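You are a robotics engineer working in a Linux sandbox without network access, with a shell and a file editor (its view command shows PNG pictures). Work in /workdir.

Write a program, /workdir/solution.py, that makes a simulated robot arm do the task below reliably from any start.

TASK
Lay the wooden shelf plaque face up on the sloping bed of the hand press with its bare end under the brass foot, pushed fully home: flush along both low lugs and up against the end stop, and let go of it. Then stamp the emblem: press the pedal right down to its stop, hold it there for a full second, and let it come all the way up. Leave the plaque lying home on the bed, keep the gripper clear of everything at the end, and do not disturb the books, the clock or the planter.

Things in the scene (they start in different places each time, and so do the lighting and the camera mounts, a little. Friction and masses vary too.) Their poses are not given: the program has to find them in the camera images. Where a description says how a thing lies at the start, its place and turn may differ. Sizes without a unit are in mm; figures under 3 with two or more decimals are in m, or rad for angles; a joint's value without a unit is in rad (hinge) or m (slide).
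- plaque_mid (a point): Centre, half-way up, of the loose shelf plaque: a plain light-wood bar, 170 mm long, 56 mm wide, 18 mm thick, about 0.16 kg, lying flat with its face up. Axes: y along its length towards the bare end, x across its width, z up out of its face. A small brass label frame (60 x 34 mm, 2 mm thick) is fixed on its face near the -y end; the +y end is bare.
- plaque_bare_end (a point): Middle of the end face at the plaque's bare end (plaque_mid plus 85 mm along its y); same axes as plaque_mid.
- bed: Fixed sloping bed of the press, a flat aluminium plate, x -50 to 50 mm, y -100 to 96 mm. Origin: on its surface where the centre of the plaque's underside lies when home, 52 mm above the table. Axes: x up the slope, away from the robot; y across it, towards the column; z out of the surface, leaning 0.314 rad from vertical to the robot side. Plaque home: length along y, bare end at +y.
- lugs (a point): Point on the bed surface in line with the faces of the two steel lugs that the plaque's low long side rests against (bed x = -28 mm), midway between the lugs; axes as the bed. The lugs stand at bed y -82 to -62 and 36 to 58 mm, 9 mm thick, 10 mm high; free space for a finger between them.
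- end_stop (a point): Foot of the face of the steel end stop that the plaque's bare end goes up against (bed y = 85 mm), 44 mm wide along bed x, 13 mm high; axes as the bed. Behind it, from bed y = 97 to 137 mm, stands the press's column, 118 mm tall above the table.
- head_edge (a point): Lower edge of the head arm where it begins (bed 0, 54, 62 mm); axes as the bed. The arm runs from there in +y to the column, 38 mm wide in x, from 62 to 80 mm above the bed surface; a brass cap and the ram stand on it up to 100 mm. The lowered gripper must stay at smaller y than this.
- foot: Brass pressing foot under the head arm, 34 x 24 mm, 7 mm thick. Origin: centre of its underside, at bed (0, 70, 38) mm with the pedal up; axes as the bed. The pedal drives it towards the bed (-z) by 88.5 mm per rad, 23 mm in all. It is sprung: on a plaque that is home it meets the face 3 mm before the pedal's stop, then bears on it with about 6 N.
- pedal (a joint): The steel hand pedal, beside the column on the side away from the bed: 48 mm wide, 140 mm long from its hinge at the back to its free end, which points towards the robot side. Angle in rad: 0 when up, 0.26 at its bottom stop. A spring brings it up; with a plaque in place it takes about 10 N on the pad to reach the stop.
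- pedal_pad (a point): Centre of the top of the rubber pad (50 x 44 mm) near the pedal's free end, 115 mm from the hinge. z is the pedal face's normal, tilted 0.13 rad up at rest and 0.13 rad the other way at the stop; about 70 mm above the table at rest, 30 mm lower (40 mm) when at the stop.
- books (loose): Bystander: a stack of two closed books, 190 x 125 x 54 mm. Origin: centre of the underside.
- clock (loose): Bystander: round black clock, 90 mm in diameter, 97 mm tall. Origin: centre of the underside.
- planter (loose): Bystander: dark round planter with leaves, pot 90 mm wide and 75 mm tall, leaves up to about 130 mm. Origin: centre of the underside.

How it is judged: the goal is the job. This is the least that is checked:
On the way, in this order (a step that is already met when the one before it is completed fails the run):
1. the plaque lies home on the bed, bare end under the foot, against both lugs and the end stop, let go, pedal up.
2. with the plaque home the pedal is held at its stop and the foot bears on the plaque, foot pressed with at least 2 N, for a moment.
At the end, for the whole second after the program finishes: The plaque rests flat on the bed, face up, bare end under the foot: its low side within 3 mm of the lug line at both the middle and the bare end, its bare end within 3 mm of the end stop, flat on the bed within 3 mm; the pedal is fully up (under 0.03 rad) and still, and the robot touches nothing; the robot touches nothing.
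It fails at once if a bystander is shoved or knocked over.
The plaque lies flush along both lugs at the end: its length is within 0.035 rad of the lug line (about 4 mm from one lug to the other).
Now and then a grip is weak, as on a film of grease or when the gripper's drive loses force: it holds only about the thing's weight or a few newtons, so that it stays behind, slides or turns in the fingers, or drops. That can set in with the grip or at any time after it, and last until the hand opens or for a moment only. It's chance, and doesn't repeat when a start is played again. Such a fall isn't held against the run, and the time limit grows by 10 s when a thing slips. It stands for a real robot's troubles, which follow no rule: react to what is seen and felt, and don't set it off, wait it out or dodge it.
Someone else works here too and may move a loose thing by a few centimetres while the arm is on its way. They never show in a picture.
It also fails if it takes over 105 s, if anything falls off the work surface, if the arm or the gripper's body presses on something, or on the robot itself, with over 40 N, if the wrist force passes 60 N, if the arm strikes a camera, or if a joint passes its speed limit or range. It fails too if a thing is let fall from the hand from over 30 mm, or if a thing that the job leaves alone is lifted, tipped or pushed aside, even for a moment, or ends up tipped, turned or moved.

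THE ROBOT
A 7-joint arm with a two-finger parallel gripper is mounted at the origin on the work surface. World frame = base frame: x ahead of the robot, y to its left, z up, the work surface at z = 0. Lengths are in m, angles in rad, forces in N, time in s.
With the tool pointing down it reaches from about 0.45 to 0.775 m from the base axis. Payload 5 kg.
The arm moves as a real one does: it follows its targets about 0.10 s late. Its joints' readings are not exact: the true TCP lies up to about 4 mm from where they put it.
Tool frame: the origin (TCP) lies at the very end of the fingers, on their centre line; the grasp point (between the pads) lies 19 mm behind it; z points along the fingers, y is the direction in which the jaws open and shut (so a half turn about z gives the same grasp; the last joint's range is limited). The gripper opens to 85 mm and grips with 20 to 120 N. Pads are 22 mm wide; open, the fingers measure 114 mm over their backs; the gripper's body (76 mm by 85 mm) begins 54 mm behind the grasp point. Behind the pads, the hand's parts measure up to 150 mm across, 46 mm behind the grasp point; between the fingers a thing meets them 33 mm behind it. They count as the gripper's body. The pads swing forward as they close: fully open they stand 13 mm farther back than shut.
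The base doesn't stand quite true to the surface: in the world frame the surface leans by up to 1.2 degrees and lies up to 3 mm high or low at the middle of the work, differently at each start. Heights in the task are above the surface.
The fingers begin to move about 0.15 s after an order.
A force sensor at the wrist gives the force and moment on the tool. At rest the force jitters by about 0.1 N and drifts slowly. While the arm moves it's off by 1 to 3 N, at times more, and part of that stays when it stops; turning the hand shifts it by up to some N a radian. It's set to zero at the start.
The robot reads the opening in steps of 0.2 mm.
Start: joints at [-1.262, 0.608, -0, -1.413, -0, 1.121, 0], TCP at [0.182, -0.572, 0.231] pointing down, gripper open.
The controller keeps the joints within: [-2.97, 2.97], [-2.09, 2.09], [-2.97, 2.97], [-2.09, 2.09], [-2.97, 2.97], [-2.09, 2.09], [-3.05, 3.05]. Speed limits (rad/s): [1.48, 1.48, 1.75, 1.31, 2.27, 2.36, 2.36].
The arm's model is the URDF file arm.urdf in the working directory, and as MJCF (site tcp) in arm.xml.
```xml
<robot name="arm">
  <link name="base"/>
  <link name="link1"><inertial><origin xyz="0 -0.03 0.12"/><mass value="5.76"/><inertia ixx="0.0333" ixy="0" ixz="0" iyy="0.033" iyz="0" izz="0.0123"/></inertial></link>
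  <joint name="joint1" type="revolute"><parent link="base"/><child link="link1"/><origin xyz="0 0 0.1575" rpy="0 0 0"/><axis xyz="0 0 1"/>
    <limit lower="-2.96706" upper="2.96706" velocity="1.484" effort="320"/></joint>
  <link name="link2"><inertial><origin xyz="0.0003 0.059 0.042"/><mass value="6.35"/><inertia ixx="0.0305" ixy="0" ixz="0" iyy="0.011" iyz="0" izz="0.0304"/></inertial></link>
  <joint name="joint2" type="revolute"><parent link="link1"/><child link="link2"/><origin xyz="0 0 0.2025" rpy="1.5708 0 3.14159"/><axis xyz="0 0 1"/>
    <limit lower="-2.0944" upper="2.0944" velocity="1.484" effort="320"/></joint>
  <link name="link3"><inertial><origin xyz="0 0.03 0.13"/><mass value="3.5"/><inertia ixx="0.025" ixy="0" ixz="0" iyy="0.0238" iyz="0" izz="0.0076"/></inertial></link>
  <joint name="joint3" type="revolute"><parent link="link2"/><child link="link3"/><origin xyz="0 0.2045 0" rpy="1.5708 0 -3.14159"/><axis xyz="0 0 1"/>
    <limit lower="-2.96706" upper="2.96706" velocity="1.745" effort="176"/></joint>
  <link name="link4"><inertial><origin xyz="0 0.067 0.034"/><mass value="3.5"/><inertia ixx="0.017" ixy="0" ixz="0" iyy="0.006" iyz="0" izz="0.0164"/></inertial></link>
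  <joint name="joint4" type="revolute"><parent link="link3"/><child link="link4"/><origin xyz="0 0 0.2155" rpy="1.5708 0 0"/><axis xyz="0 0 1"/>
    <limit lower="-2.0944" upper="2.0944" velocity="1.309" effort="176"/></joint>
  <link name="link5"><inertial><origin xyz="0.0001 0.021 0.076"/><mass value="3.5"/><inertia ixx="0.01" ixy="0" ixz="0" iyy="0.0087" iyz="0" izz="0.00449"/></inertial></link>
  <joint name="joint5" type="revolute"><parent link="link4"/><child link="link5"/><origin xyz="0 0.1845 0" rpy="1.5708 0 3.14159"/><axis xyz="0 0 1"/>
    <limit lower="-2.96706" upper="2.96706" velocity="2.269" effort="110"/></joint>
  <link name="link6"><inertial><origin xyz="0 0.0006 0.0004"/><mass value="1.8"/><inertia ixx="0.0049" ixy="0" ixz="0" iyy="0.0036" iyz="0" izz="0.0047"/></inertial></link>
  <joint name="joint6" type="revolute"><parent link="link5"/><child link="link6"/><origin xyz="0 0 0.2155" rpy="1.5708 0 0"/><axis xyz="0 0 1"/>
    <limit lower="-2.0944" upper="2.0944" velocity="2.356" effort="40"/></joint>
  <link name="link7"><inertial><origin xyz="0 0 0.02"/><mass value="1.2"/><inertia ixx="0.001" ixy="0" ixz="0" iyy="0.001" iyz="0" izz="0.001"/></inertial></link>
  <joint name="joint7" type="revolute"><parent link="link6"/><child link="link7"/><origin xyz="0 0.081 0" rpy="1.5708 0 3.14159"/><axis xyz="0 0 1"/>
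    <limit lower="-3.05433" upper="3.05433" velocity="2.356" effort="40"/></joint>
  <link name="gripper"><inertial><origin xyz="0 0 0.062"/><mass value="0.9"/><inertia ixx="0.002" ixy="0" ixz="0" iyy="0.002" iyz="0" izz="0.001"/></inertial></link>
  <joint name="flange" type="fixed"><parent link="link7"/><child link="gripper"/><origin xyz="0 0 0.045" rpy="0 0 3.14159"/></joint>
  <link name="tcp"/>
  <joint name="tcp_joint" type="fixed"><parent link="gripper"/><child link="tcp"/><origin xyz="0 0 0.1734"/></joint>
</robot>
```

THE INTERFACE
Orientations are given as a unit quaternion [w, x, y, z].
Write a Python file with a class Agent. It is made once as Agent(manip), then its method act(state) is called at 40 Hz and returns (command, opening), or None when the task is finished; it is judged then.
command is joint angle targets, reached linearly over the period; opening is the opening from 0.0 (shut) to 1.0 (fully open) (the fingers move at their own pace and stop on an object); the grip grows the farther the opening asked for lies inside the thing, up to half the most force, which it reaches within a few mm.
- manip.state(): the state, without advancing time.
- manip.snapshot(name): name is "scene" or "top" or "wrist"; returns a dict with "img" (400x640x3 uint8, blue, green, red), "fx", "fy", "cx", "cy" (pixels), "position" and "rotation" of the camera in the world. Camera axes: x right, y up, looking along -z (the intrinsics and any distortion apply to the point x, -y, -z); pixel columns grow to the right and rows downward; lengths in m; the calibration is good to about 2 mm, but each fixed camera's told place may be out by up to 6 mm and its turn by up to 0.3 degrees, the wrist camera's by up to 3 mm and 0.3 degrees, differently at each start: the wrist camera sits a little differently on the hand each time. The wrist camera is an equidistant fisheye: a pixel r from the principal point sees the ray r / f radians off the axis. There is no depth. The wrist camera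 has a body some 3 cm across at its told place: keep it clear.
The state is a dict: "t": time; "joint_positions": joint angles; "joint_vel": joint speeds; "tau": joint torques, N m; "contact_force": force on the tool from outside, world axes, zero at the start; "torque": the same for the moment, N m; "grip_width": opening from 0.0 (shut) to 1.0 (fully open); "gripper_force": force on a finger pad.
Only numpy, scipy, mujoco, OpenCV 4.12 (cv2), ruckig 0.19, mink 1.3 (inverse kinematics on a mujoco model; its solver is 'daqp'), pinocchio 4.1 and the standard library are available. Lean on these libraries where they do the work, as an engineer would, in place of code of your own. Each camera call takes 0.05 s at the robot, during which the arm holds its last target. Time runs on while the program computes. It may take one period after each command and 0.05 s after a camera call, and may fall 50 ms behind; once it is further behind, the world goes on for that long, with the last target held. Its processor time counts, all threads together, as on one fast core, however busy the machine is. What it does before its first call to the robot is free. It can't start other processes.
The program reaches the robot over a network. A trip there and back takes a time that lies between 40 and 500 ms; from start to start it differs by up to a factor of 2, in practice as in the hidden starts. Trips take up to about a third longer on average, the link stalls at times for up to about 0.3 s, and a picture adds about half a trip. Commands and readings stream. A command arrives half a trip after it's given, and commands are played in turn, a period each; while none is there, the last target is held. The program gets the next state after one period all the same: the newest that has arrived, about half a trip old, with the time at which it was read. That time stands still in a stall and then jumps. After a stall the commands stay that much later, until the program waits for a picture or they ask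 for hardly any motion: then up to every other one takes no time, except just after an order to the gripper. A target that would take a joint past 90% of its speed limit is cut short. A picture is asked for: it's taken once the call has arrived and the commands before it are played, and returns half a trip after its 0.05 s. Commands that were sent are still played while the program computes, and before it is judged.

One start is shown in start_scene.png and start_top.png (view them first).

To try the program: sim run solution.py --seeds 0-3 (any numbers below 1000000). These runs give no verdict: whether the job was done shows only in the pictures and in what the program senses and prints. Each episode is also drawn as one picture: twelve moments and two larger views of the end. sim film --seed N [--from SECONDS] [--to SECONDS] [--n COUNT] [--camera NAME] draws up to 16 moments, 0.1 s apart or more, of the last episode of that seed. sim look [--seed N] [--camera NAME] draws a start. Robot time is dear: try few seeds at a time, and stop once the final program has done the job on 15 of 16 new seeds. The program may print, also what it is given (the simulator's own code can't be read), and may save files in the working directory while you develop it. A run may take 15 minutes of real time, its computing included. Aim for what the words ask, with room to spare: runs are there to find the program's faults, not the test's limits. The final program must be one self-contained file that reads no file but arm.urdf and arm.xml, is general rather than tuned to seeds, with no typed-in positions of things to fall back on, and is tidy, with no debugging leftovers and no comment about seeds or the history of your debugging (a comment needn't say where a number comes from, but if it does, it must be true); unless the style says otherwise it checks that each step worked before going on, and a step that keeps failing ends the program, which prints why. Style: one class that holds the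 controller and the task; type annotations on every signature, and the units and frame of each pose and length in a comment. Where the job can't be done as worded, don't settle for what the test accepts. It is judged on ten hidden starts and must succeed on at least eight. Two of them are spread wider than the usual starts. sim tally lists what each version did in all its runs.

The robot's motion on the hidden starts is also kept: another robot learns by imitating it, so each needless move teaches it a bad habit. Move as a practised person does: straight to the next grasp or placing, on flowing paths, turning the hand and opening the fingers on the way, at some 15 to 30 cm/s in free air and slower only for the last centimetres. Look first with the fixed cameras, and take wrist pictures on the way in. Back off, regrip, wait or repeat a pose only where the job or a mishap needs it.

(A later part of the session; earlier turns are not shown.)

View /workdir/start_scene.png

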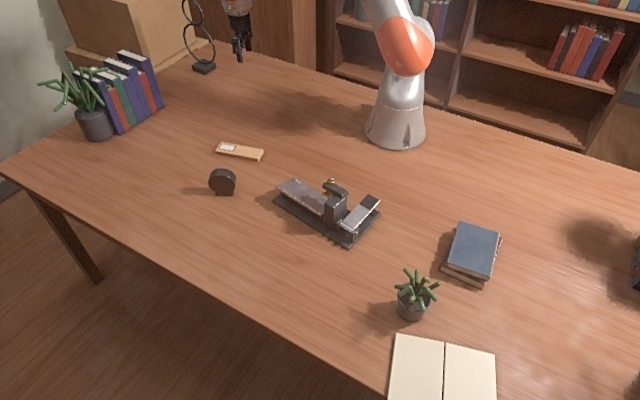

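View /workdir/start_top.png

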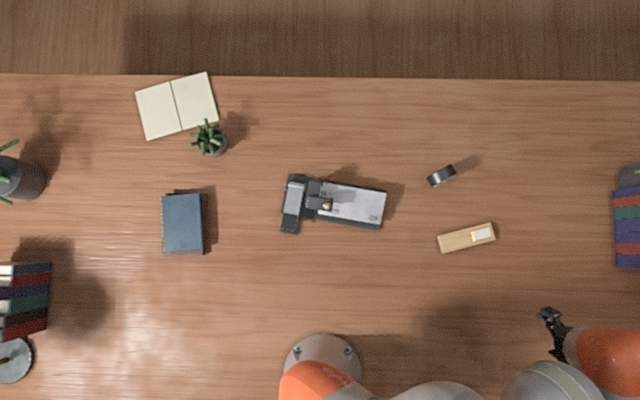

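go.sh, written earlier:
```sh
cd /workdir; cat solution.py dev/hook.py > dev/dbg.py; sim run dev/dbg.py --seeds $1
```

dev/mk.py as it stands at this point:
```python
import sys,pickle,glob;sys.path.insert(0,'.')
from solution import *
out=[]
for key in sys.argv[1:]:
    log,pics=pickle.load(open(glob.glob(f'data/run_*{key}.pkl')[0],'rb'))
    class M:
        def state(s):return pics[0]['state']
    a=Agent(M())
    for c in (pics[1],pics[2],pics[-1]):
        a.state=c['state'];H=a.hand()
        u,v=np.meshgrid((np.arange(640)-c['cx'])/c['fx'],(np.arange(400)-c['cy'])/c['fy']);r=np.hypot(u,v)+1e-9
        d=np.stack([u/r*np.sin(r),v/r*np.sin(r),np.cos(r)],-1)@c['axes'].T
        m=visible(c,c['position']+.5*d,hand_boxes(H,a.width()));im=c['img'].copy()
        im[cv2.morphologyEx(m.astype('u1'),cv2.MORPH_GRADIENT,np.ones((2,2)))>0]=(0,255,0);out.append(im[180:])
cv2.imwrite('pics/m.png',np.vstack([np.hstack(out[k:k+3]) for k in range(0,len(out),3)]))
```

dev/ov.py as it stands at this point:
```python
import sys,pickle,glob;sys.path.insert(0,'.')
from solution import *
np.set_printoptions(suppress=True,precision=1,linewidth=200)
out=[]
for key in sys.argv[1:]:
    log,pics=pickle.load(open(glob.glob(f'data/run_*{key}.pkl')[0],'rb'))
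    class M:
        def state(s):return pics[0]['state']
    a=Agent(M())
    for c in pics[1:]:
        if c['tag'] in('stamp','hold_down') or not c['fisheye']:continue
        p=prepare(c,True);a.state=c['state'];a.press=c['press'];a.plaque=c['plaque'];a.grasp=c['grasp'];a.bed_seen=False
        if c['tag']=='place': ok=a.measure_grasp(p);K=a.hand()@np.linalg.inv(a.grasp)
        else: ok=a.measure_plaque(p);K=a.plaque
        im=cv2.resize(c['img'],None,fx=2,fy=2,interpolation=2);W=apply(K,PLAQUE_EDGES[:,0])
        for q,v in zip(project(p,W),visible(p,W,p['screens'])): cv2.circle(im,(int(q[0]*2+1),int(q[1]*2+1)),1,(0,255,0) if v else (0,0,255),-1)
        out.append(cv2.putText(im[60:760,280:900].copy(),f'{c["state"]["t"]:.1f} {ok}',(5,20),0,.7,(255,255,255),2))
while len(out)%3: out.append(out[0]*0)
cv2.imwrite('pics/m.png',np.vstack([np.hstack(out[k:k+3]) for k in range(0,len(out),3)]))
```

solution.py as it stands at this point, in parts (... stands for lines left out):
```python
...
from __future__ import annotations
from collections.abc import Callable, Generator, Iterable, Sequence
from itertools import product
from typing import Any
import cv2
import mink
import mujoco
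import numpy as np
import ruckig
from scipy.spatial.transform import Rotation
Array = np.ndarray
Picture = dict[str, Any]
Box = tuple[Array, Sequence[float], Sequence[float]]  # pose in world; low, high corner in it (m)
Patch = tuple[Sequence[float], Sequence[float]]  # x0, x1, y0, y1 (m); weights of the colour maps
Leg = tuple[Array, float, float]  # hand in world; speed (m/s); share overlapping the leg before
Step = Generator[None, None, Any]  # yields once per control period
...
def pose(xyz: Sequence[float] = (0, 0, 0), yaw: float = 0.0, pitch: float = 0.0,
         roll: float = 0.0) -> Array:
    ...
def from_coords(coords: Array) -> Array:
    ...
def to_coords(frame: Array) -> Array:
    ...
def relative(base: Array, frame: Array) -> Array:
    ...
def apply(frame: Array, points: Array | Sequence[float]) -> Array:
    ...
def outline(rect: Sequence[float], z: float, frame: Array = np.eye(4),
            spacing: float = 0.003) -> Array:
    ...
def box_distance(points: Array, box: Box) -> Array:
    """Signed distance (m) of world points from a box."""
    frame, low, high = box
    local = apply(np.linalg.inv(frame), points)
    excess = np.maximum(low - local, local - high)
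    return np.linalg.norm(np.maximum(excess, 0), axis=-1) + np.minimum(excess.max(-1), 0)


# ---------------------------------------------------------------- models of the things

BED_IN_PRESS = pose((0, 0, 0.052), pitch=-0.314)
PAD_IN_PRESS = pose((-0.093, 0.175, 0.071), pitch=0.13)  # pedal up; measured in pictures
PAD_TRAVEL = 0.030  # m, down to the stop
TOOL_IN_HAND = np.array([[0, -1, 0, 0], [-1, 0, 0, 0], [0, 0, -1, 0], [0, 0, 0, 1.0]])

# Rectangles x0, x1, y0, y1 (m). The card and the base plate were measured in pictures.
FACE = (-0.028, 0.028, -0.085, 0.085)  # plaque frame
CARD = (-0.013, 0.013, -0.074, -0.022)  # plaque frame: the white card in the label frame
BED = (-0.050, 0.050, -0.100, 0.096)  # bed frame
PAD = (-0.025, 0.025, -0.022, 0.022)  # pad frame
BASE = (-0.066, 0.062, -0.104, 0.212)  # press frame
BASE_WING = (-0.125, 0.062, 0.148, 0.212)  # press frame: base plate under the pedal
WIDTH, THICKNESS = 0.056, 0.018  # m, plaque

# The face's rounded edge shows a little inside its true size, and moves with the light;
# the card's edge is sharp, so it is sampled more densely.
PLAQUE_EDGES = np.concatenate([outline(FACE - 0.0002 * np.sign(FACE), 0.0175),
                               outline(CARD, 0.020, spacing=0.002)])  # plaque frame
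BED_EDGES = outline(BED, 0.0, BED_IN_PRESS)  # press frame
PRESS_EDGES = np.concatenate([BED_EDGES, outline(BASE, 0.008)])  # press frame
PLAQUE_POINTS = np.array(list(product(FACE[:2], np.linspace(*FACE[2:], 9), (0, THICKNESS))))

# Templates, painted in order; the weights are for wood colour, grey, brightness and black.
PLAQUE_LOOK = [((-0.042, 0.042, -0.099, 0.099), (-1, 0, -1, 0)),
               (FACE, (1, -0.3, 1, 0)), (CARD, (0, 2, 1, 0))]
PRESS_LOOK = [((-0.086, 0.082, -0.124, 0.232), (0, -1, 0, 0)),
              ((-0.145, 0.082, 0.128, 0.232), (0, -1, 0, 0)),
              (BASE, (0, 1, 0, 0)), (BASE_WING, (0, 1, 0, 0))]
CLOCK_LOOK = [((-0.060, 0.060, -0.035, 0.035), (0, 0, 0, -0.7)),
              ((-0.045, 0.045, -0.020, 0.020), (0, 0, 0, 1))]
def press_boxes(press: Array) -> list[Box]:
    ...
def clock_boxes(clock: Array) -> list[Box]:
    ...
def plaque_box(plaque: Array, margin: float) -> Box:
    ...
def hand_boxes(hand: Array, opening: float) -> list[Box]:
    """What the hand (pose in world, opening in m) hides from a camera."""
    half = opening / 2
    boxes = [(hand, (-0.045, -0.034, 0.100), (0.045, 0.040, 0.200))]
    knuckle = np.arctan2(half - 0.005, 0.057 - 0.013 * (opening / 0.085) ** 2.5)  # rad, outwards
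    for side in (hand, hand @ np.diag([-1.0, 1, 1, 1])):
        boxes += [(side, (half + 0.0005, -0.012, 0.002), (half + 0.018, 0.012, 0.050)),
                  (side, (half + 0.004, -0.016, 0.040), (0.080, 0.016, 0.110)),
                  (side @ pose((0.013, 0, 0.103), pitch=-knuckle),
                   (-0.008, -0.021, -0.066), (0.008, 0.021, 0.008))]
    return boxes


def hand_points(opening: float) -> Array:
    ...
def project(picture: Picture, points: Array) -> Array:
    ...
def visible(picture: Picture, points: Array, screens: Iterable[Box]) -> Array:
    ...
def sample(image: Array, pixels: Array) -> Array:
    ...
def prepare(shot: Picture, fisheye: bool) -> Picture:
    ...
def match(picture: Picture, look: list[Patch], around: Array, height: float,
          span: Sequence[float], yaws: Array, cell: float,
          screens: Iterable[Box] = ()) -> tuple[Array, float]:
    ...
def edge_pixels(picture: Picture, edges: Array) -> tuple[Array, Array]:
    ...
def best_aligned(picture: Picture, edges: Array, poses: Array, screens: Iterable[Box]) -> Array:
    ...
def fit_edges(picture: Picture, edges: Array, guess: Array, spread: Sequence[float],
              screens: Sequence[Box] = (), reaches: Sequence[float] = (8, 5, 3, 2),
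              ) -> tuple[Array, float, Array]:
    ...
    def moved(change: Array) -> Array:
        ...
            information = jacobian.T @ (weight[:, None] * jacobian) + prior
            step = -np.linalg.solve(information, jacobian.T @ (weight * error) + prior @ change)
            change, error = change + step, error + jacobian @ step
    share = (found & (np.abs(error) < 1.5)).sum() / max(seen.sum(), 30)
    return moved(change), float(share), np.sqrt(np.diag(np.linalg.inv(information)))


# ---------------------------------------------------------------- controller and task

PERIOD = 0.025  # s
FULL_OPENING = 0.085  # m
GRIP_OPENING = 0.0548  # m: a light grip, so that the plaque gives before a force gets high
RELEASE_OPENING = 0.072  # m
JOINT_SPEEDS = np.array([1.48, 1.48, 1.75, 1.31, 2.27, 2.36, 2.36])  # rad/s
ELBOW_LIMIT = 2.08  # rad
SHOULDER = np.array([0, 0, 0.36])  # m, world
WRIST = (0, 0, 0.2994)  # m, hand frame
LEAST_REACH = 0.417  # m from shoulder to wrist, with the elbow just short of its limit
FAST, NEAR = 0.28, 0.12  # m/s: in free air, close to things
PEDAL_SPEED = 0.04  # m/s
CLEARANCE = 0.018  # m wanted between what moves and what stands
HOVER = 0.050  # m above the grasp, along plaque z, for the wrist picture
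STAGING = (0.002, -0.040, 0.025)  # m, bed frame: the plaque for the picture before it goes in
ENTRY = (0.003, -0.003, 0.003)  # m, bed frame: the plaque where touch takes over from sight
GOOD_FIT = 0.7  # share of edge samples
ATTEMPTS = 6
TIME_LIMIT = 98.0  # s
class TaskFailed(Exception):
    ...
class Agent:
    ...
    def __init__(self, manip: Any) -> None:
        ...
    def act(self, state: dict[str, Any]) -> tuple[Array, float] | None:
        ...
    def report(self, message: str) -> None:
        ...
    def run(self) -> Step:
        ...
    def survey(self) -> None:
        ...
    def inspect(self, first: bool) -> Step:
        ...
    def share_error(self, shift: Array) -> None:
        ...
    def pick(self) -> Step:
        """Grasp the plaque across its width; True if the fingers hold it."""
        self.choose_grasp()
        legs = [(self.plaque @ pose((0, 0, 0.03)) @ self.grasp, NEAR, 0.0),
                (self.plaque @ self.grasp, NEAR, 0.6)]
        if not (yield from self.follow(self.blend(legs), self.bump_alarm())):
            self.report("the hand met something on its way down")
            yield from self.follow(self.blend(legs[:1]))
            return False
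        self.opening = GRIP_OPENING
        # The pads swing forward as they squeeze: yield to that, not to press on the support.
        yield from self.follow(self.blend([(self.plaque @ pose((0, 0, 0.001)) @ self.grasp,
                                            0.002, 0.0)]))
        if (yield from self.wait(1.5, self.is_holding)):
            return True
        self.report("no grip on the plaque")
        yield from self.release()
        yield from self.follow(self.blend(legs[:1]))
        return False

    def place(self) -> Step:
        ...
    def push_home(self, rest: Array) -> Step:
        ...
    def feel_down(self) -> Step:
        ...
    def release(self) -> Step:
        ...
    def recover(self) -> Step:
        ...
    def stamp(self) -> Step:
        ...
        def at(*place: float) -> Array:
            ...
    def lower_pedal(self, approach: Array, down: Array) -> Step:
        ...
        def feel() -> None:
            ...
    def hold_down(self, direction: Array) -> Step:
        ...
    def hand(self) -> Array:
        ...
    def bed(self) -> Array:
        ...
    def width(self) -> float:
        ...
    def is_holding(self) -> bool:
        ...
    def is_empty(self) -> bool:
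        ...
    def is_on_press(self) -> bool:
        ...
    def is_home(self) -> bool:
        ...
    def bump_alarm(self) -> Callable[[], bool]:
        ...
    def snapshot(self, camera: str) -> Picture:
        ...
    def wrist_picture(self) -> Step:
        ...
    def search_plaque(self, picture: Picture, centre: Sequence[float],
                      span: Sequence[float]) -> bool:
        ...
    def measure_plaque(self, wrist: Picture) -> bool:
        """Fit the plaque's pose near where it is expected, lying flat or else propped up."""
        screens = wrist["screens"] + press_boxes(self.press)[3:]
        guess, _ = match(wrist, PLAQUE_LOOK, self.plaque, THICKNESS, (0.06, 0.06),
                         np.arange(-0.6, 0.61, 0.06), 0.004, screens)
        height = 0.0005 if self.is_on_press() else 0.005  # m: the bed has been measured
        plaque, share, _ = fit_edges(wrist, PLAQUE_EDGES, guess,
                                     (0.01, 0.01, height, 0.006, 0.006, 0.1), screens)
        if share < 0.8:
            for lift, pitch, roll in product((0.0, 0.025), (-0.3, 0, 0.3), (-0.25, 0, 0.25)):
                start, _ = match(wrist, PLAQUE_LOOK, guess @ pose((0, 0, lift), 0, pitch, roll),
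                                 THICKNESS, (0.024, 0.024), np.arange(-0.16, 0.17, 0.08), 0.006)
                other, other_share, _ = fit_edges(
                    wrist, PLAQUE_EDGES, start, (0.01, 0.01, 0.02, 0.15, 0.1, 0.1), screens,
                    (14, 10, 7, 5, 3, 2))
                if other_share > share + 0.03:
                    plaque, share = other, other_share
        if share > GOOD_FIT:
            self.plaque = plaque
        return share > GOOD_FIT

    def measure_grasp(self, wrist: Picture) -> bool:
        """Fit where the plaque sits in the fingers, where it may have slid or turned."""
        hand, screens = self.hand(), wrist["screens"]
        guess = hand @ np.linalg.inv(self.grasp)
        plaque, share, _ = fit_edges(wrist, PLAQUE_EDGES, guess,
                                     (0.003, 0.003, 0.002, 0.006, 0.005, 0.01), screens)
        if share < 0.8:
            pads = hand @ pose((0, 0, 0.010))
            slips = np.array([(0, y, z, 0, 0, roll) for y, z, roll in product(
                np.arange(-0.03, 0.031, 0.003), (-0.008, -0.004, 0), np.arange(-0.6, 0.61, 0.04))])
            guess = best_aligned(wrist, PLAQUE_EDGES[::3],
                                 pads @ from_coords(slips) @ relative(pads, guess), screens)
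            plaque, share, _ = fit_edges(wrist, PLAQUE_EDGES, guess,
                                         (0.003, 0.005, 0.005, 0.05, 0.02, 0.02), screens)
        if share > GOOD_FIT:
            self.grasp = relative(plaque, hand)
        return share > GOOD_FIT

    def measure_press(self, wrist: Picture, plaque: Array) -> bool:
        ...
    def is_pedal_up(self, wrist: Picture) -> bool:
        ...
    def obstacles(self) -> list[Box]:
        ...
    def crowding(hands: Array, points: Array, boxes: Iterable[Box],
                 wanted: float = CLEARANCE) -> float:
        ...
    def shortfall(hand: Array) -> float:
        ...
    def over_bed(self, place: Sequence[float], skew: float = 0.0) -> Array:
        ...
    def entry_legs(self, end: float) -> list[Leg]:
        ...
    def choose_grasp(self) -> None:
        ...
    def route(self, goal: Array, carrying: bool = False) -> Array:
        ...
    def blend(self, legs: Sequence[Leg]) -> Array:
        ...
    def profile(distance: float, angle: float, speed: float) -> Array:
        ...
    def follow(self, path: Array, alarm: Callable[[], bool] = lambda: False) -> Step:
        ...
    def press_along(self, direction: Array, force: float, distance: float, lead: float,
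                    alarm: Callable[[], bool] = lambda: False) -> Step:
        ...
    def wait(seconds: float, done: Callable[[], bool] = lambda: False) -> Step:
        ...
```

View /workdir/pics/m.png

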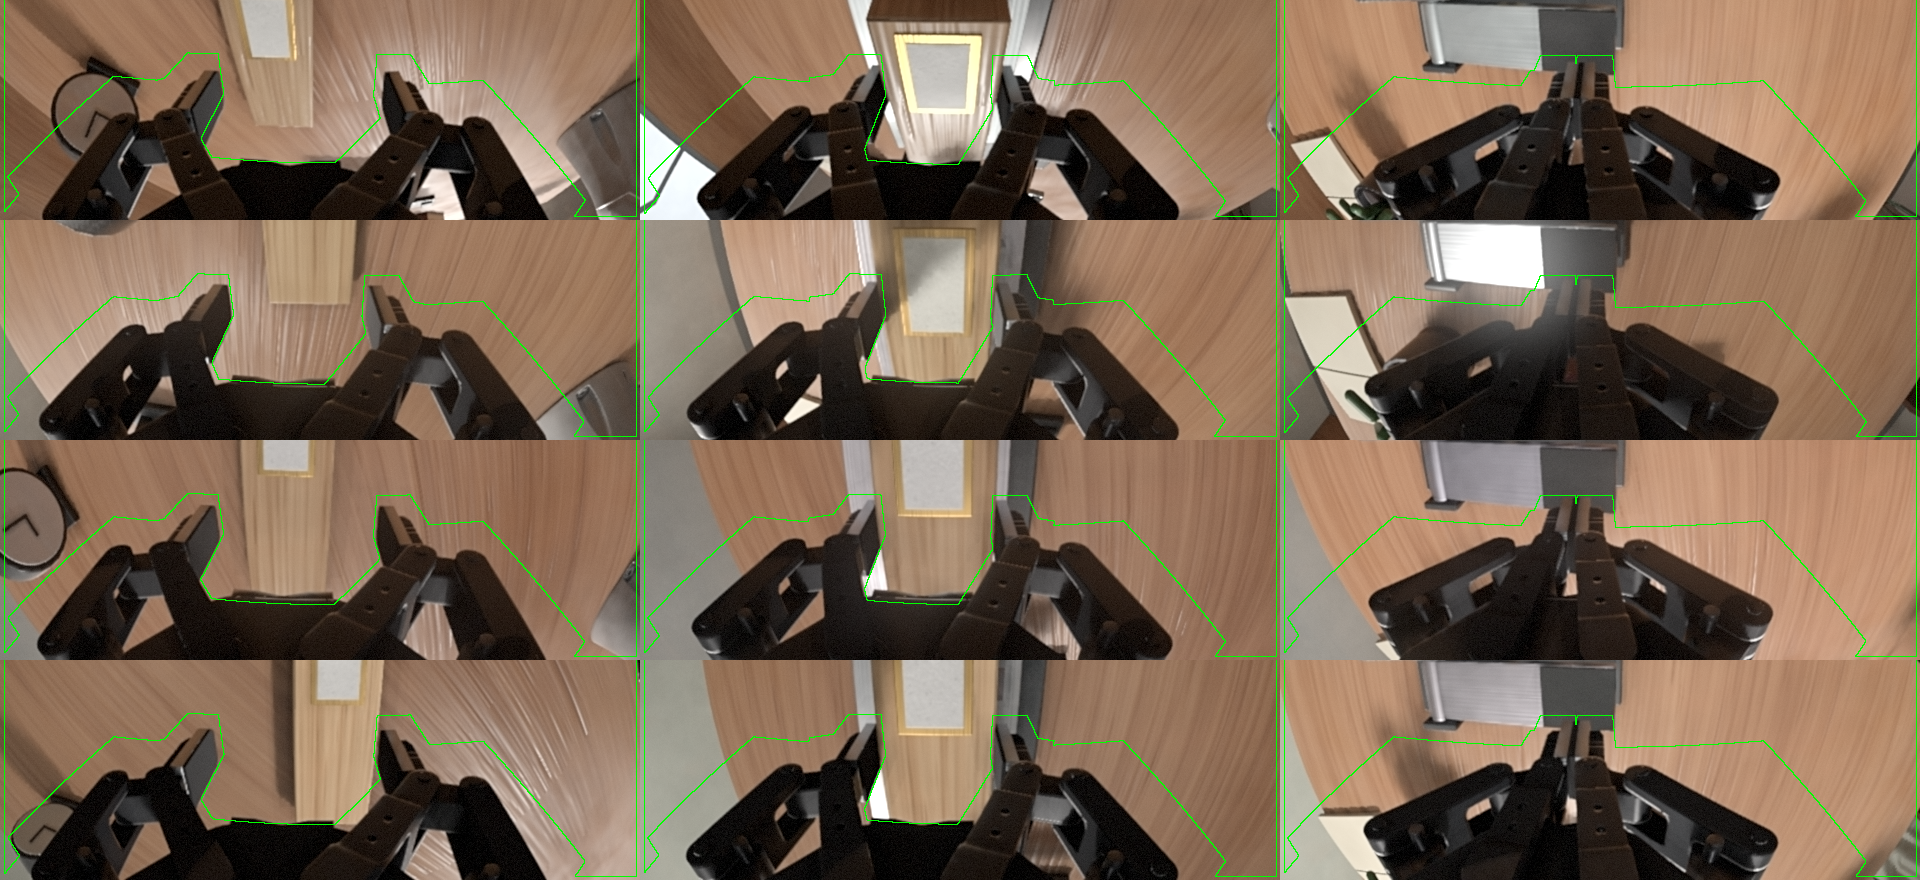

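```bash
cd /workdir; python - <<'E'
exec(open('dev/ed.py').read())
rep('(-0.045, -0.034, 0.100)','(-0.045, -0.036, 0.100)')
rep('-0.012, 0.002)','-0.012, 0.004)')
rep('''# ---------------------------------------------------------------- controller''','''def fit_plaque(picture: Picture, guess: Array, spread: Sequence[float],
               screens: Sequence[Box]) -> tuple[Array, float]:
    """Plaque in world and its share of matched edges, from a guess good to a few mm.

    The card's edges run close beside the brass frame's, so the outline is first laid
    on as a whole. `spread` is as for `fit_edges`.
    """
    steps = np.arange(-0.004, 0.0041, 0.001)
    moves = np.array([(x, y, 0, 0, 0, 0) for x, y in product(steps, steps)])
    guess = best_aligned(picture, PLAQUE_EDGES[::2], guess @ from_coords(moves), screens)
    return fit_edges(picture, PLAQUE_EDGES, guess, spread, screens, (6, 4, 3, 2))[:2]


# ---------------------------------------------------------------- controller''')
between('''        guess, _ = match(wrist, PLAQUE_LOOK, self.plaque''','''            for lift, pitch, roll''','''        height = 0.0005 if self.is_on_press() else 0.005  # m: the bed has been measured
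        spread = (0.01, 0.01, height, 0.006, 0.006, 0.1)
        guess = self.plaque
        plaque, share = fit_plaque(wrist, guess, spread, screens)
        if share < 0.9:
            guess, _ = match(wrist, PLAQUE_LOOK, guess, THICKNESS, (0.06, 0.06),
                             np.arange(-0.6, 0.61, 0.06), 0.004, screens)
            plaque, share = max((plaque, share), fit_plaque(wrist, guess, spread, screens),
                                key=lambda fit: fit[1])
        if share < 0.8:
''')
rep('''        plaque, share, _ = fit_edges(wrist, PLAQUE_EDGES, guess,
                                     (0.003, 0.003, 0.002, 0.006, 0.005, 0.01), screens)
''','''        plaque, share = fit_plaque(wrist, guess, (0.003, 0.003, 0.002, 0.006, 0.005, 0.004), screens)
''')
rep('''            plaque, share, _ = fit_edges(wrist, PLAQUE_EDGES, guess,
                                         (0.003, 0.005, 0.005, 0.05, 0.02, 0.02), screens)
''','''            slipped, slipped_share = fit_plaque(
                wrist, guess, (0.003, 0.005, 0.005, 0.05, 0.02, 0.01), screens)
            if slipped_share > share + 0.08:
                plaque, share = slipped, slipped_share
''')
rep('''            pads = hand @ pose((0, 0, 0.010))
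''','''            guess = guess @ pose((relative(guess, plaque)[0, 3], 0, 0))
            pads = hand @ pose((0, 0, 0.010))
''')
save()
E
cat > dev/e4.py <<'E'
import sys,pickle,glob,time;sys.path.insert(0,'.')
import solution as S
from solution import *
np.set_printoptions(suppress=True,precision=1,linewidth=200)
_f=S.fit_edges;L=[]
def f(*a):
    r=_f(*a);L.append(round(r[1],2));return r
S.fit_edges=f
for fn in sorted(glob.glob('data/run_*')):
    log,pics=pickle.load(open(fn,'rb'));row=[]
    class M:
        def state(s):return pics[0]['state']
    a=Agent(M())
    for c in pics[1:]:
        if c['tag'] not in('inspect','place'):continue
        p=prepare(c,True);a.state=c['state'];p['screens']=hand_boxes(a.hand(),a.width());a.press=c['press'];a.plaque=c['plaque'];a.grasp=c['grasp'];a.bed_seen=True
        if c['tag']=='place': L.clear();a.measure_grasp(p);row.append(f"G{(to_coords(a.grasp)-to_coords(c['grasp']))*1e3}{L}")
        elif a.is_on_press(): a.measure_press(p,a.plaque);a.plaque=a.bed();L.clear();a.measure_plaque(p);row.append(f"H{to_coords(relative(a.bed(),a.plaque))*1e3}{L}")
        else: L.clear();a.measure_plaque(p);row.append(f"K{L}")
    print(fn[-13:-4],*row)
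E
python dev/e4.py
```

```text
095113613 K[0.39, 1.0] G[ 0.9 -0.7  1.9  4.  -0.7  4.1][0.96] H[ 0.1  0.2  0.3 -1.  -1.3  1.8][1.0]
100536221 K[0.37, 0.99] G[ 0.7  0.1  0.4  2.  -2.4 -1. ][0.93] H[-0.6  0.3  0.4  0.8 -2.2  1.5][0.99] G[ 0.4  1.  -2.3  2.4 -3.5 -8. ][0.95] H[-0.5  0.3  0.3 -0.  -1.9  0.4][1.0]
086541288 K[0.37, 1.0] G[ 0.6  0.5  0.9  2.6 -1.1 -1.8][0.96] H[-0.5  0.4  0.3  0.2 -2.2 -0.7][1.0]
386549366 K[1.0] G[ 1.1  0.4  1.2  4.3 -2.9 -2.3][0.91] H[ 0.4  0.2 -0.4 -0.2 -2.4  0.9][0.98]
387455730 K[1.0] G[ 1.4  0.8  1.2 -3.3 -3.6  5. ][0.92] H[-0.   0.2 -0.2 -0.1  2.8  0.8][0.98]
689644610 K[0.76, 0.99] G[ 0.5  0.3 -0.3 -0.5 -2.7  3.8][0.87] H[ 0.2  0.5  0.5 -0.5  0.2 -3.3][0.99]
417093831 K[0.22, 0.99] G[-0.3  1.   1.4 -2.3 -2.2 -1.3][0.9] H[ 0.  -0.   0.6 -0.9 -1.8  0.8][0.99]
483098324 K[0.97] G[ 0.3  0.8 -0.2 -1.9 -6.2 -2.1][0.92] H[ 0.2  0.7 -0.8  2.3 -0.5  3.5][0.96]
542920146 K[0.55, 0.99] G[ 0.9 -0.6  1.8 -0.7 -2.1 -6.1][0.95] H[ 0.1  1.1 -1.7  6.3  2.2  3.8][0.94]
544717566 K[0.37, 1.0] G[ 2.3 -3.2  2.1 13.7  3.8  6.9][0.85] H[-0.1  1.2  0.1  0.3 -2.   1.2][0.88, 0.88]
```

```bash
cd /workdir; sed -i "s/p=prepare(c,True);a.state=c\['state'\];a.press/p=prepare(c,True);a.state=c['state'];p['screens']=hand_boxes(a.hand(),a.width());a.press/; s/fx=2,fy=2/fx=4,fy=4/; s/\*2+1/*4+2/g; s/im\[60:760,280:900\]/im[400:1400,800:1500]/" dev/ov.py; python dev/ov.py 1544717566
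```

View /workdir/pics/m.png

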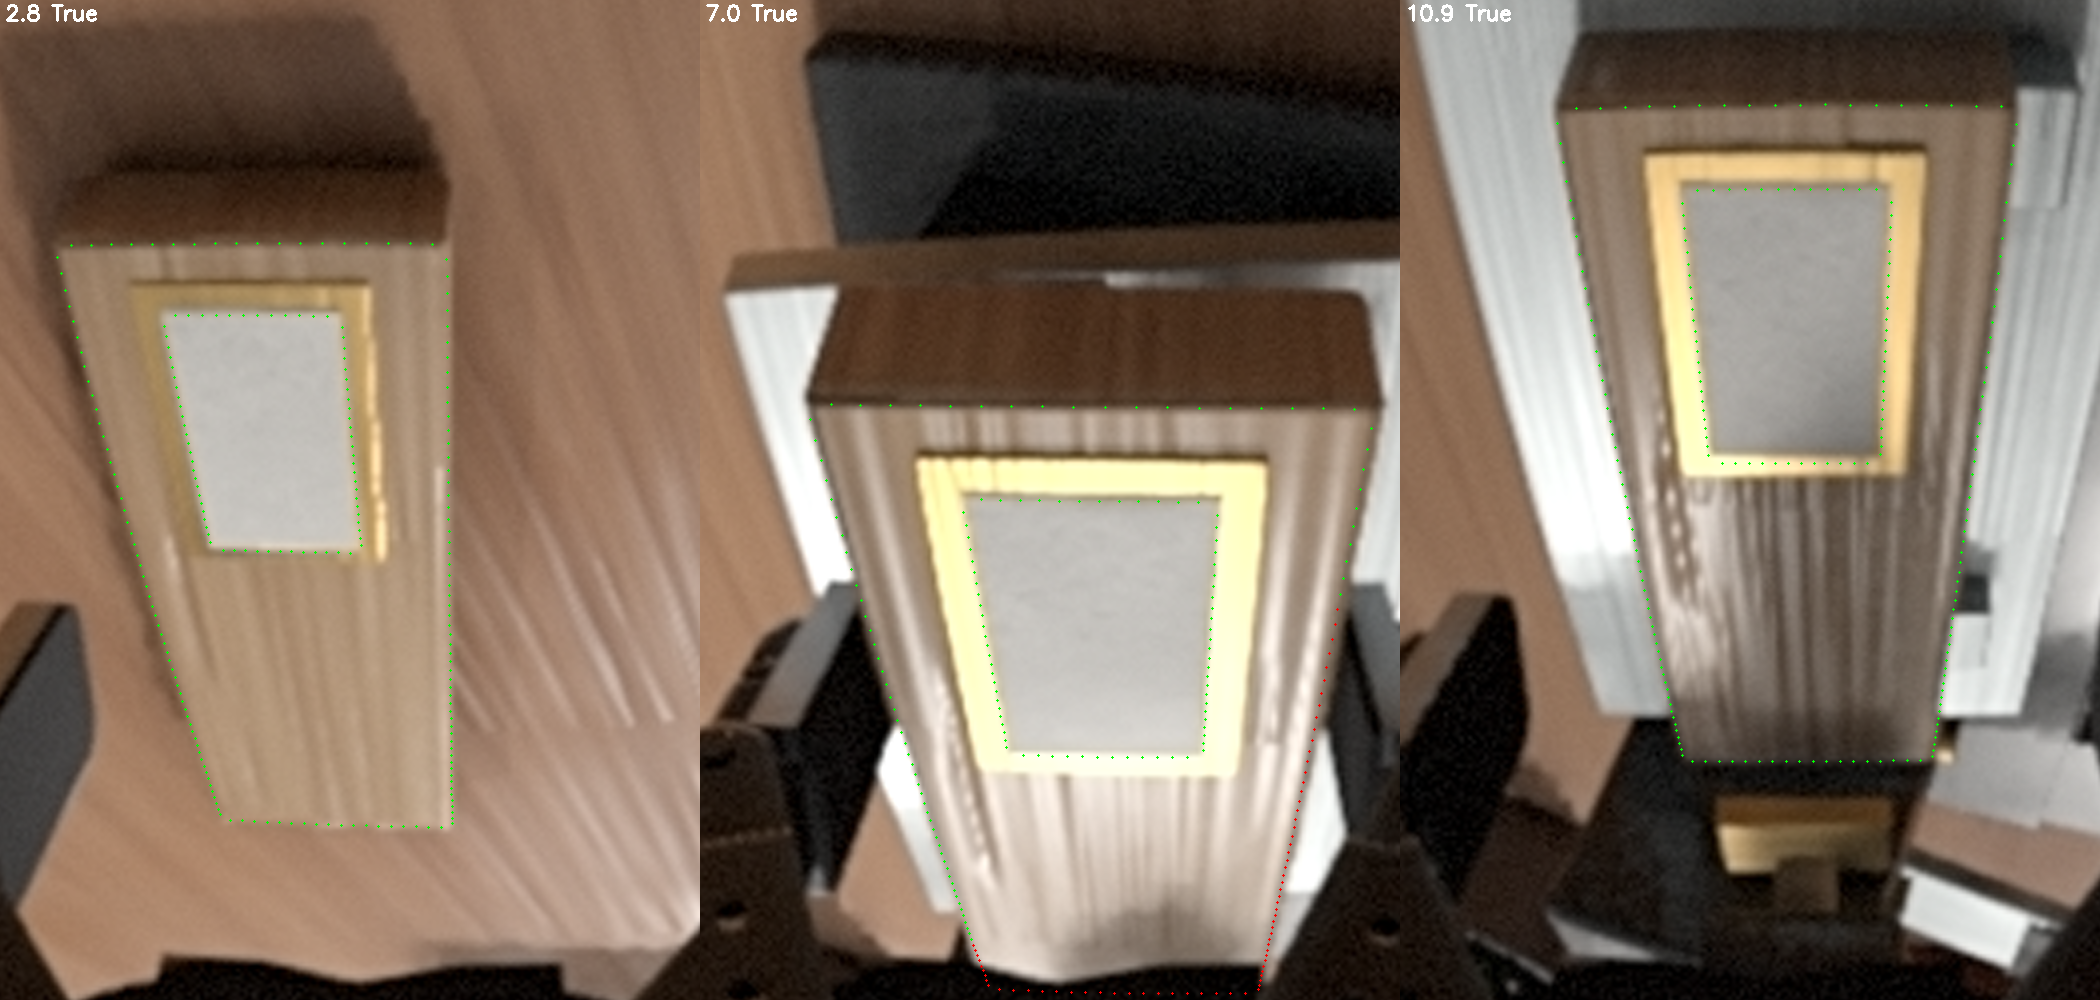

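```bash
cd /workdir; python - <<'E'
exec(open('dev/ed.py').read())
rep('outline(CARD, 0.020,','outline(CARD, 0.0206,')
rep('''    steps = np.arange(-0.004, 0.0041, 0.001)
    moves = np.array([(x, y, 0, 0, 0, 0) for x, y in product(steps, steps)])
''','''    xs, ys = (np.arange(-4, 5) * 0.001 if s > 0.001 else [0.0] for s in spread[:2])
    moves = np.array([(x, y, 0, 0, 0, 0) for x, y in product(xs, ys)])
''')
rep('''        plaque, share = fit_plaque(wrist, guess, (0.003, 0.003, 0.002, 0.006, 0.005, 0.004), screens)
''','''        # Closing only centres the plaque; the rest was seen better before it was grasped.
        plaque, share = fit_plaque(wrist, guess, (0.003, 2e-4, 2e-4, 0.004, 0.003, 0.003), screens)
''')
rep('''        yield from self.follow(self.blend([(self.plaque @ pose((0, 0, 0.001)) @ self.grasp,
                                            0.002, 0.0)]))
''','''        self.grasp = pose((0, 0, 0.0008)) @ self.grasp
        yield from self.follow(self.blend([(self.plaque @ self.grasp, 0.002, 0.0)]))
''')
save()
E
sed -i "s/a.grasp=c\['grasp'\];a.bed_seen=True/a.grasp=c['grasp'] if fn>'data\/run_17992163' else pose((0,0,.0008))@c['grasp'];a.bed_seen=True/" dev/e4.py; python dev/e4.py;  bash dev/go.sh 7-14
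```

```text
095113613 K[0.39, 1.0] G[ 1.2  0.   1.   0.7 -1.  -1.3][0.93] H[ 0.1  0.2  0.1 -1.2 -1.6  2.8][1.0]
100536221 K[0.36, 0.99] G[ 0.6  0.2  0.8  2.3 -0.7 -1.6][0.95] H[-0.6  0.2  0.4  0.9 -2.9  2.5][0.99] G[0.  0.2 0.1 5.7 1.4 4.8][0.89] H[-0.5  0.3  0.2 -0.3 -2.5  1.4][0.99]
086541288 K[0.37, 0.99] G[ 0.6  0.4  1.   2.7 -0.4 -5.7][0.97] H[-0.5  0.3  0.2  0.1 -2.9  0. ][1.0]
386549366 K[1.0] G[ 1.1  0.3  1.1  3.6 -1.1 -6.4][0.91] H[ 0.5  0.1 -0.6 -1.  -3.3  0.3][0.97]
387455730 K[1.0] G[ 1.4  0.5  1.1 -3.7 -1.5 -4.4][0.92] H[ 0.   0.1 -0.4 -0.5  1.9  2.1][0.96]
689644610 K[0.76, 0.99] G[ 0.4  0.   0.6 -0.1  0.2  4.2][0.94] H[ 0.2  0.5  0.4 -0.5 -0.3 -2.6][1.0]
417093831 K[0.22, 0.99] G[-0.3  0.6  1.2 -1.7 -1.  -7.8][0.95] H[ 0.   0.   0.5 -0.7 -2.1  1.8][1.0]
483098324 K[0.97] G[ 0.2  0.4  0.7 -1.7 -0.6 -4.1][0.94] H[ 0.2  0.3 -0.6  1.8 -0.8  4. ][0.94]
542920146 K[0.56, 0.99] G[ 1.   0.1  1.2  1.6 -2.  -3.3][0.88] H[ 0.1  0.2 -1.2  4.6  2.7  6. ][0.95]
544717566 K[0.41, 1.0] G[ 2.7 -0.1  0.9  9.4 -0.2  1. ][0.91] H[-0.1  1.2  0.2  0.1 -1.8  1.6][0.92]
seed 7: ran (19.75 s, 0.35 s of it while the program computed)
  peaks (forces smoothed over 0.04 s; joint_speed as a share of its limit): {'wrist_N': 33.06, 'joint_speed': 0.7}
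  printed:
    /workdir/data/run_1799216416256343557.pkl
      0.4 s  press [ 480.21   -6.75 -151.03] plaque [ 434.02 -281.36  408.41] clock [ 163.55 -170.6  1391.59]
      3.2 s  plaque True [-0.86 -2.29 -3.29  6.22 -1.7   2.29] share 0.99 sd [0.12 0.14 0.43 5.29 5.73 1.62] fits 1
      6.8 s  grasp True [ -22. -200.] d [-0.53  0.34  0.15 -3.28  0.5  -2.06] w 55.1 f 20 share 0.99 sd [0.1  0.08 0.17 3.26 2.91 1.72] fits 1
      6.8 s  press True [ 3.68  2.7  -0.11 -5.59 -0.01 -0.62] share 0.97 sd [0.57 0.48 0.82 7.76 5.99 5.71] fits 2
     10.0 s  pushed 2.13s F [ 4.55 -8.89  0.63] at [-1.25 -0.42  5.1  -1.1  56.86 -1.99]
     11.9 s  press True [-0.89  0.84  1.56  3.82 -0.74 12.23] share 1.00 sd [0.29 0.26 0.39 5.68 5.83 2.84] fits 1
     11.9 s  HOME True [-0.45  0.06  0.11  2.7   0.88  3.58] share 0.99 sd [0.12 0.13 0.33 5.18 5.75 1.82] fits 2
     15.3 s  stop at [-94.75 178.07  41.37   0.05   0.01   0.05]
     18.3 s  pad True [ 0.84 -0.26  1.52 -1.11  0.3   0.01] share 0.93 sd [0.23 0.33 1.03 9.89 9.86 8.6 ] fits 1
     18.3 s  stamped; the pedal is up and the hand is clear
seed 8: ran (21.95 s, 0.5 s of it while the program computed)
  peaks (forces smoothed over 0.04 s; joint_speed as a share of its limit): {'wrist_N': 34.02, 'joint_speed': 0.46}; upsets: ['plaque was moved 16 mm at 2.3 s']
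  printed:
    /workdir/data/run_1799216416285945439.pkl
      0.5 s  press [609.25  63.44 130.65] plaque [ 409.   -352.83 -391.59] clock [ 254.64   90.95 2191.59]
      3.3 s  plaque True [  6.11  17.13   2.   -37.97  -0.21  -1.03] share 0.99 sd [0.12 0.19 0.37 5.1  5.64 1.54] fits 2
      7.7 s  grasp True [-10.   0.] d [-0.4   0.16  0.23 -0.9  -1.11 -1.05] w 55.1 f 21 share 0.97 sd [0.09 0.1  0.16 3.17 2.88 1.64] fits 1
      7.7 s  press True [ 3.18  2.91 -1.61 -8.05 -0.2   3.65] share 1.00 sd [0.44 0.46 0.58 6.77 5.92 4.45] fits 2
     10.9 s  pushed 2.18s F [ 5.09 -9.1   1.09] at [-0.81 -0.35  1.16 -0.51 -1.43 -0.93]
     13.1 s  press True [-0.92 -0.13  0.15  5.19  0.11  2.9 ] share 1.00 sd [0.33 0.26 0.35 5.05 5.96 3.18] fits 1
     13.1 s  HOME True [ 0.34  0.5  -0.2   0.04 -1.15  3.27] share 0.98 sd [0.11 0.16 0.29 4.9  5.64 1.34] fits 2
     17.2 s  stop at [-94.81 177.95  39.04  -0.04   0.29  -0.13]
     20.4 s  pad True [ 1.58  2.54 -1.05 -2.07  0.32 -0.25] share 1.00 sd [0.24 0.35 1.08 9.89 9.82 8.2 ] fits 1
     20.4 s  stamped; the pedal is up and the hand is clear
seed 9: ran (19.83 s, 0.43 s of it while the program computed)
  peaks (forces smoothed over 0.04 s; joint_speed as a share of its limit): {'wrist_N': 32.93, 'joint_speed': 0.55}; upsets: ['plaque was moved 22 mm at 2.6 s']
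  printed:
    /workdir/data/run_1799216416232866648.pkl
      0.3 s  press [720.64 -88.99 135.95] plaque [ 577.42 -223.81  908.41] clock [ -62.52 -156.51 1491.59]
      3.7 s  plaque True [-30.06   9.46   1.12  11.12  -0.95  -0.9 ] share 1.00 sd [0.12 0.16 0.43 5.53 5.65 1.7 ] fits 2
      7.3 s  grasp True [-10.   0.] d [ 1.54  0.03  0.19 -1.55 -0.7  -1.93] w 55.3 f 22 share 0.89 sd [0.1  0.09 0.16 3.19 2.89 1.66] fits 1
      7.3 s  press True [ -6.14  -2.21  -2.13 -12.58   0.02   3.06] share 0.98 sd [0.4  0.51 0.56 6.77 5.99 4.51] fits 2
      9.8 s  pushed 1.59s F [ 5.08 -5.85  2.4 ] at [-0.21 -0.17  0.94  0.11 -1.47 -1.11]
     11.6 s  press True [-0.27 -0.84 -0.74 -0.36  2.3  -4.25] share 1.00 sd [0.31 0.19 0.28 3.61 5.85 2.18] fits 1
     11.6 s  HOME True [ 0.46  0.68 -0.86  5.17 -3.35  3.35] share 1.00 sd [0.11 0.15 0.3  4.94 5.66 1.38] fits 2
     15.3 s  stop at [-94.82 177.93  40.04  -0.05   0.33  -0.08]
     18.4 s  pad True [ 1.62  0.69  0.97 -3.06  1.65 -0.92] share 0.83 sd [0.28 0.37 1.14 9.89 9.85 8.79] fits 1
     18.4 s  stamped; the pedal is up and the hand is clear
seed 10: ran (20.92 s, 0.32 s of it while the program computed)
  peaks (forces smoothed over 0.04 s; joint_speed as a share of its limit): {'wrist_N': 34.88, 'joint_speed': 0.63}
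  printed:
    /workdir/data/run_1799216416394436015.pkl
      0.3 s  press [ 578.91   44.56 -189.47] plaque [ 408.67 -397.31  558.41] clock [ 210.89 -109.87 1841.59]
      3.0 s  plaque True [ -1.47  -2.48  -1.42 -15.42   0.27   2.87] share 1.00 sd [0.1  0.14 0.35 4.82 5.68 1.23] fits 1
      7.5 s  grasp True [-10.   0.] d [-1.42  0.37  0.15 -4.76 -1.46 -0.69] w 55.3 f 23 share 0.96 sd [0.09 0.1  0.16 3.14 2.89 1.59] fits 1
      7.5 s  press True [ 5.37  0.99 -0.11 -6.72  0.02  2.16] share 1.00 sd [0.45 0.46 0.59 6.81 5.93 4.54] fits 2
     10.3 s  pushed 1.81s F [  5.52 -10.61   1.75] at [-0.54 -0.68  1.32 -0.82 -0.33 -1.12]
     12.3 s  press True [-0.56  0.17  0.37  3.83  0.69  2.68] share 0.99 sd [0.33 0.25 0.34 4.92 5.95 3.1 ] fits 1
     12.3 s  HOME True [ 0.2   0.35 -0.29 -1.    3.85  7.62] share 1.00 sd [0.11 0.15 0.3  4.9  5.65 1.38] fits 2
     16.4 s  stop at [-94.88 178.07  43.51   0.09   0.33  -0.08]
     19.5 s  pad True [ 0.72  1.88  0.41  0.23  0.98 -0.07] share 1.00 sd [0.22 0.35 1.06 9.91 9.82 7.99] fits 1
     19.5 s  stamped; the pedal is up and the hand is clear
seed 11: ran (19.61 s, 0.3 s of it while the program computed)
  peaks (forces smoothed over 0.04 s; joint_speed as a share of its limit): {'wrist_N': 39.8, 'joint_speed': 0.5}
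  printed:
    /workdir/data/run_1799216439884557772.pkl
      0.3 s  press [ 506.86  -71.9  -245.54] plaque [ 430.   -340.   -541.59] clock [ 195.4    92.38 2741.59]
      3.0 s  plaque True [  6.21   3.46  -1.38 -33.7    0.01  -4.46] share 0.98 sd [0.11 0.16 0.35 4.9  5.64 1.32] fits 1
      6.6 s  grasp True [-10.   0.] d [ 1.46 -0.03  0.34 -0.29 -1.08 -1.61] w 55.3 f 22 share 0.97 sd [0.1  0.09 0.16 3.19 2.9  1.66] fits 1
      6.6 s  press True [ 5.49  4.35 -3.64 -7.68 -0.42  1.54] share 1.00 sd [0.48 0.47 0.62 6.96 5.94 4.92] fits 2
      9.4 s  pushed 1.80s F [ 4.53 -8.67 -0.81] at [-0.88 -0.36  1.8  -0.56 -0.32 -0.66]
     11.3 s  press True [-0.81  0.15  0.24  5.05  0.42  3.74] share 1.00 sd [0.33 0.27 0.36 5.19 5.96 3.22] fits 1
     11.3 s  HOME True [-0.05  0.25  0.54 -1.35 -1.19 -1.88] share 0.98 sd [0.11 0.16 0.29 4.89 5.66 1.32] fits 2
     15.1 s  stop at [-94.73 177.92  38.67  -0.1    0.1   -0.16]
     18.2 s  pad True [ 1.74  2.87 -3.06 -3.71  1.75 -0.81] share 1.00 sd [0.24 0.35 1.07 9.89 9.82 8.12] fits 1
     18.2 s  stamped; the pedal is up and the hand is clear
seed 12: ran (21.57 s, 0.47 s of it while the program computed)
  peaks (forces smoothed over 0.04 s; joint_speed as a share of its limit): {'wrist_N': 32.67, 'joint_speed': 0.72}
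  printed:
    /workdir/data/run_1799216441138014137.pkl
      0.3 s  press [ 553.6    10.93 -169.26] plaque [ 540.   -300.   -291.59] clock [ 104.12  -40.5  2091.59]
      3.4 s  plaque True [  2.26  -7.25   4.96 -49.65  -3.83  -3.88] share 0.95 sd [0.1  0.29 0.25 2.25 5.15 1.25] fits 1
      7.1 s  grasp True [-34. 300.] d [-0.15  0.02 -0.08  1.7   1.19 -1.62] w 55.1 f 20 share 0.87 sd [0.11 0.15 0.15 2.44 2.79 1.82] fits 1
      7.1 s  press True [ 1.69 -3.76  2.1  -4.95 -3.53  3.22] share 0.98 sd [0.49 0.57 0.56 6.45 5.39 4.96] fits 2
     11.0 s  pushed 2.68s F [ 6.01 -5.81  2.45] at [-1.2   0.73 -0.56 -1.12 -1.2  -1.57]
     12.8 s  press True [-0.32 -0.29 -0.75 -7.44 -3.08 -8.3 ] share 0.99 sd [0.23 0.23 0.21 2.38 4.77 1.45] fits 1
     12.8 s  HOME True [ 0.14  0.47 -1.01  0.32 -4.62  7.28] share 0.88 sd [0.11 0.28 0.27 2.81 5.3  1.37] fits 3
     16.9 s  stop at [-94.78 177.99  36.43  -0.02   0.15  -0.1 ]
     20.1 s  pad True [  0.64   2.7   -1.9  -22.84   3.39  -1.92] share 0.93 sd [0.27 0.4  1.18 9.91 9.85 9.22] fits 1
     20.1 s  stamped; the pedal is up and the hand is clear
seed 13: ran (20.96 s, 0.41 s of it while the program computed)
  peaks (forces smoothed over 0.04 s; joint_speed as a share of its limit): {'wrist_N': 34.09, 'joint_speed': 0.5}; upsets: ['plaque was moved 32 mm at 2.4 s']
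  printed:
    /workdir/data/run_1799216442870103232.pkl
      0.4 s  press [ 550.85   81.42 -132.55] plaque [ 469.34 -154.19 -891.59] clock [ 285.31   17.   2691.59]
      3.7 s  plaque True [  9.7  -35.64   1.21 -34.59   4.51  -1.27] share 1.00 sd [0.1  0.09 0.23 3.17 5.27 1.16] fits 2
      7.5 s  grasp True [-10.   0.] d [ 2.    0.1   0.34  0.82 -0.9  -3.37] w 55.1 f 21 share 0.91 sd [0.1  0.1  0.16 3.21 2.89 1.68] fits 1
      7.5 s  press True [-2.65 -5.41  0.59 -7.08 -0.51  5.93] share 0.98 sd [0.4  0.45 0.55 6.66 5.96 4.28] fits 2
     10.0 s  pushed 1.53s F [ 4.89 -6.51  2.22] at [-0.5   0.01  1.24 -0.22 -0.3  -0.53]
     11.9 s  press True [-0.73  0.37 -0.23  2.65  2.16  4.89] share 1.00 sd [0.31 0.18 0.27 3.56 5.83 2.15] fits 1
     11.9 s  HOME True [ 0.56  0.25 -0.49  1.9  -1.08  5.78] share 0.99 sd [0.11 0.15 0.29 4.9  5.65 1.34] fits 2
     16.3 s  stop at [-94.83 177.98  39.09   0.01   0.28  -0.18]
     19.5 s  pad True [ 1.    0.07 -0.13 -3.91  1.04 -1.34] share 0.88 sd [0.28 0.36 1.15 9.9  9.85 8.69] fits 1
     19.5 s  stamped; the pedal is up and the hand is clear
seed 14: ran (22.87 s, 0.33 s of it while the program computed)
  peaks (forces smoothed over 0.04 s; joint_speed as a share of its limit): {'wrist_N': 35.79, 'joint_speed': 0.41}
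  printed:
    /workdir/data/run_1799216443665778033.pkl
      0.5 s  press [525.82  98.4  165.08] plaque [ 350.   -390.    358.41] clock None
      3.1 s  plaque True [ -2.04  -4.79   0.98 -18.07  -2.91  -6.42] share 1.00 sd [0.1  0.14 0.34 4.79 5.67 1.22] fits 1
      7.7 s  grasp True [-10.   0.] d [ 1.15  0.04 -0.02 -0.09  0.28  1.7 ] w 55.3 f 22 share 0.82 sd [0.1  0.11 0.16 3.18 2.89 1.71] fits 1
      7.7 s  press True [ 4.84 -2.6   0.    0.58 -0.71  1.73] share 1.00 sd [0.45 0.45 0.58 6.78 5.97 4.82] fits 2
     11.4 s  pushed 2.65s F [  5.5  -10.37   4.26] at [-1.28  0.07  0.15 -0.71 -1.5  -0.87]
     13.6 s  press True [-0.12 -0.18 -0.69 -3.57  1.49 -1.79] share 1.00 sd [0.31 0.18 0.27 3.52 5.84 2.12] fits 1
     13.6 s  HOME True [-0.    0.57 -1.09  0.39 -3.96  3.92] share 0.99 sd [0.11 0.15 0.3  5.01 5.68 1.4 ] fits 2
     17.9 s  stop at [-94.76 177.93  36.77  -0.07   0.14  -0.14]
     21.4 s  pad True [ 1.06  0.81 -3.8   2.8  -0.1  -0.32] share 0.90 sd [0.28 0.37 1.17 9.9  9.86 8.93] fits 1
     21.4 s  stamped; the pedal is up and the hand is clear
seed 7 drawn, picture: /workdir/pics/film_39_7.png
seed 8 drawn, picture: /workdir/pics/film_39_8.png
seed 9 drawn, picture: /workdir/pics/film_39_9.png
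seed 10 drawn, picture: /workdir/pics/film_39_10.png
seed 11 drawn, picture: /workdir/pics/film_39_11.png
seed 12 drawn, picture: /workdir/pics/film_39_12.png
seed 13 drawn, picture: /workdir/pics/film_39_13.png
seed 14 drawn, picture: /workdir/pics/film_39_14.png
8 run
```

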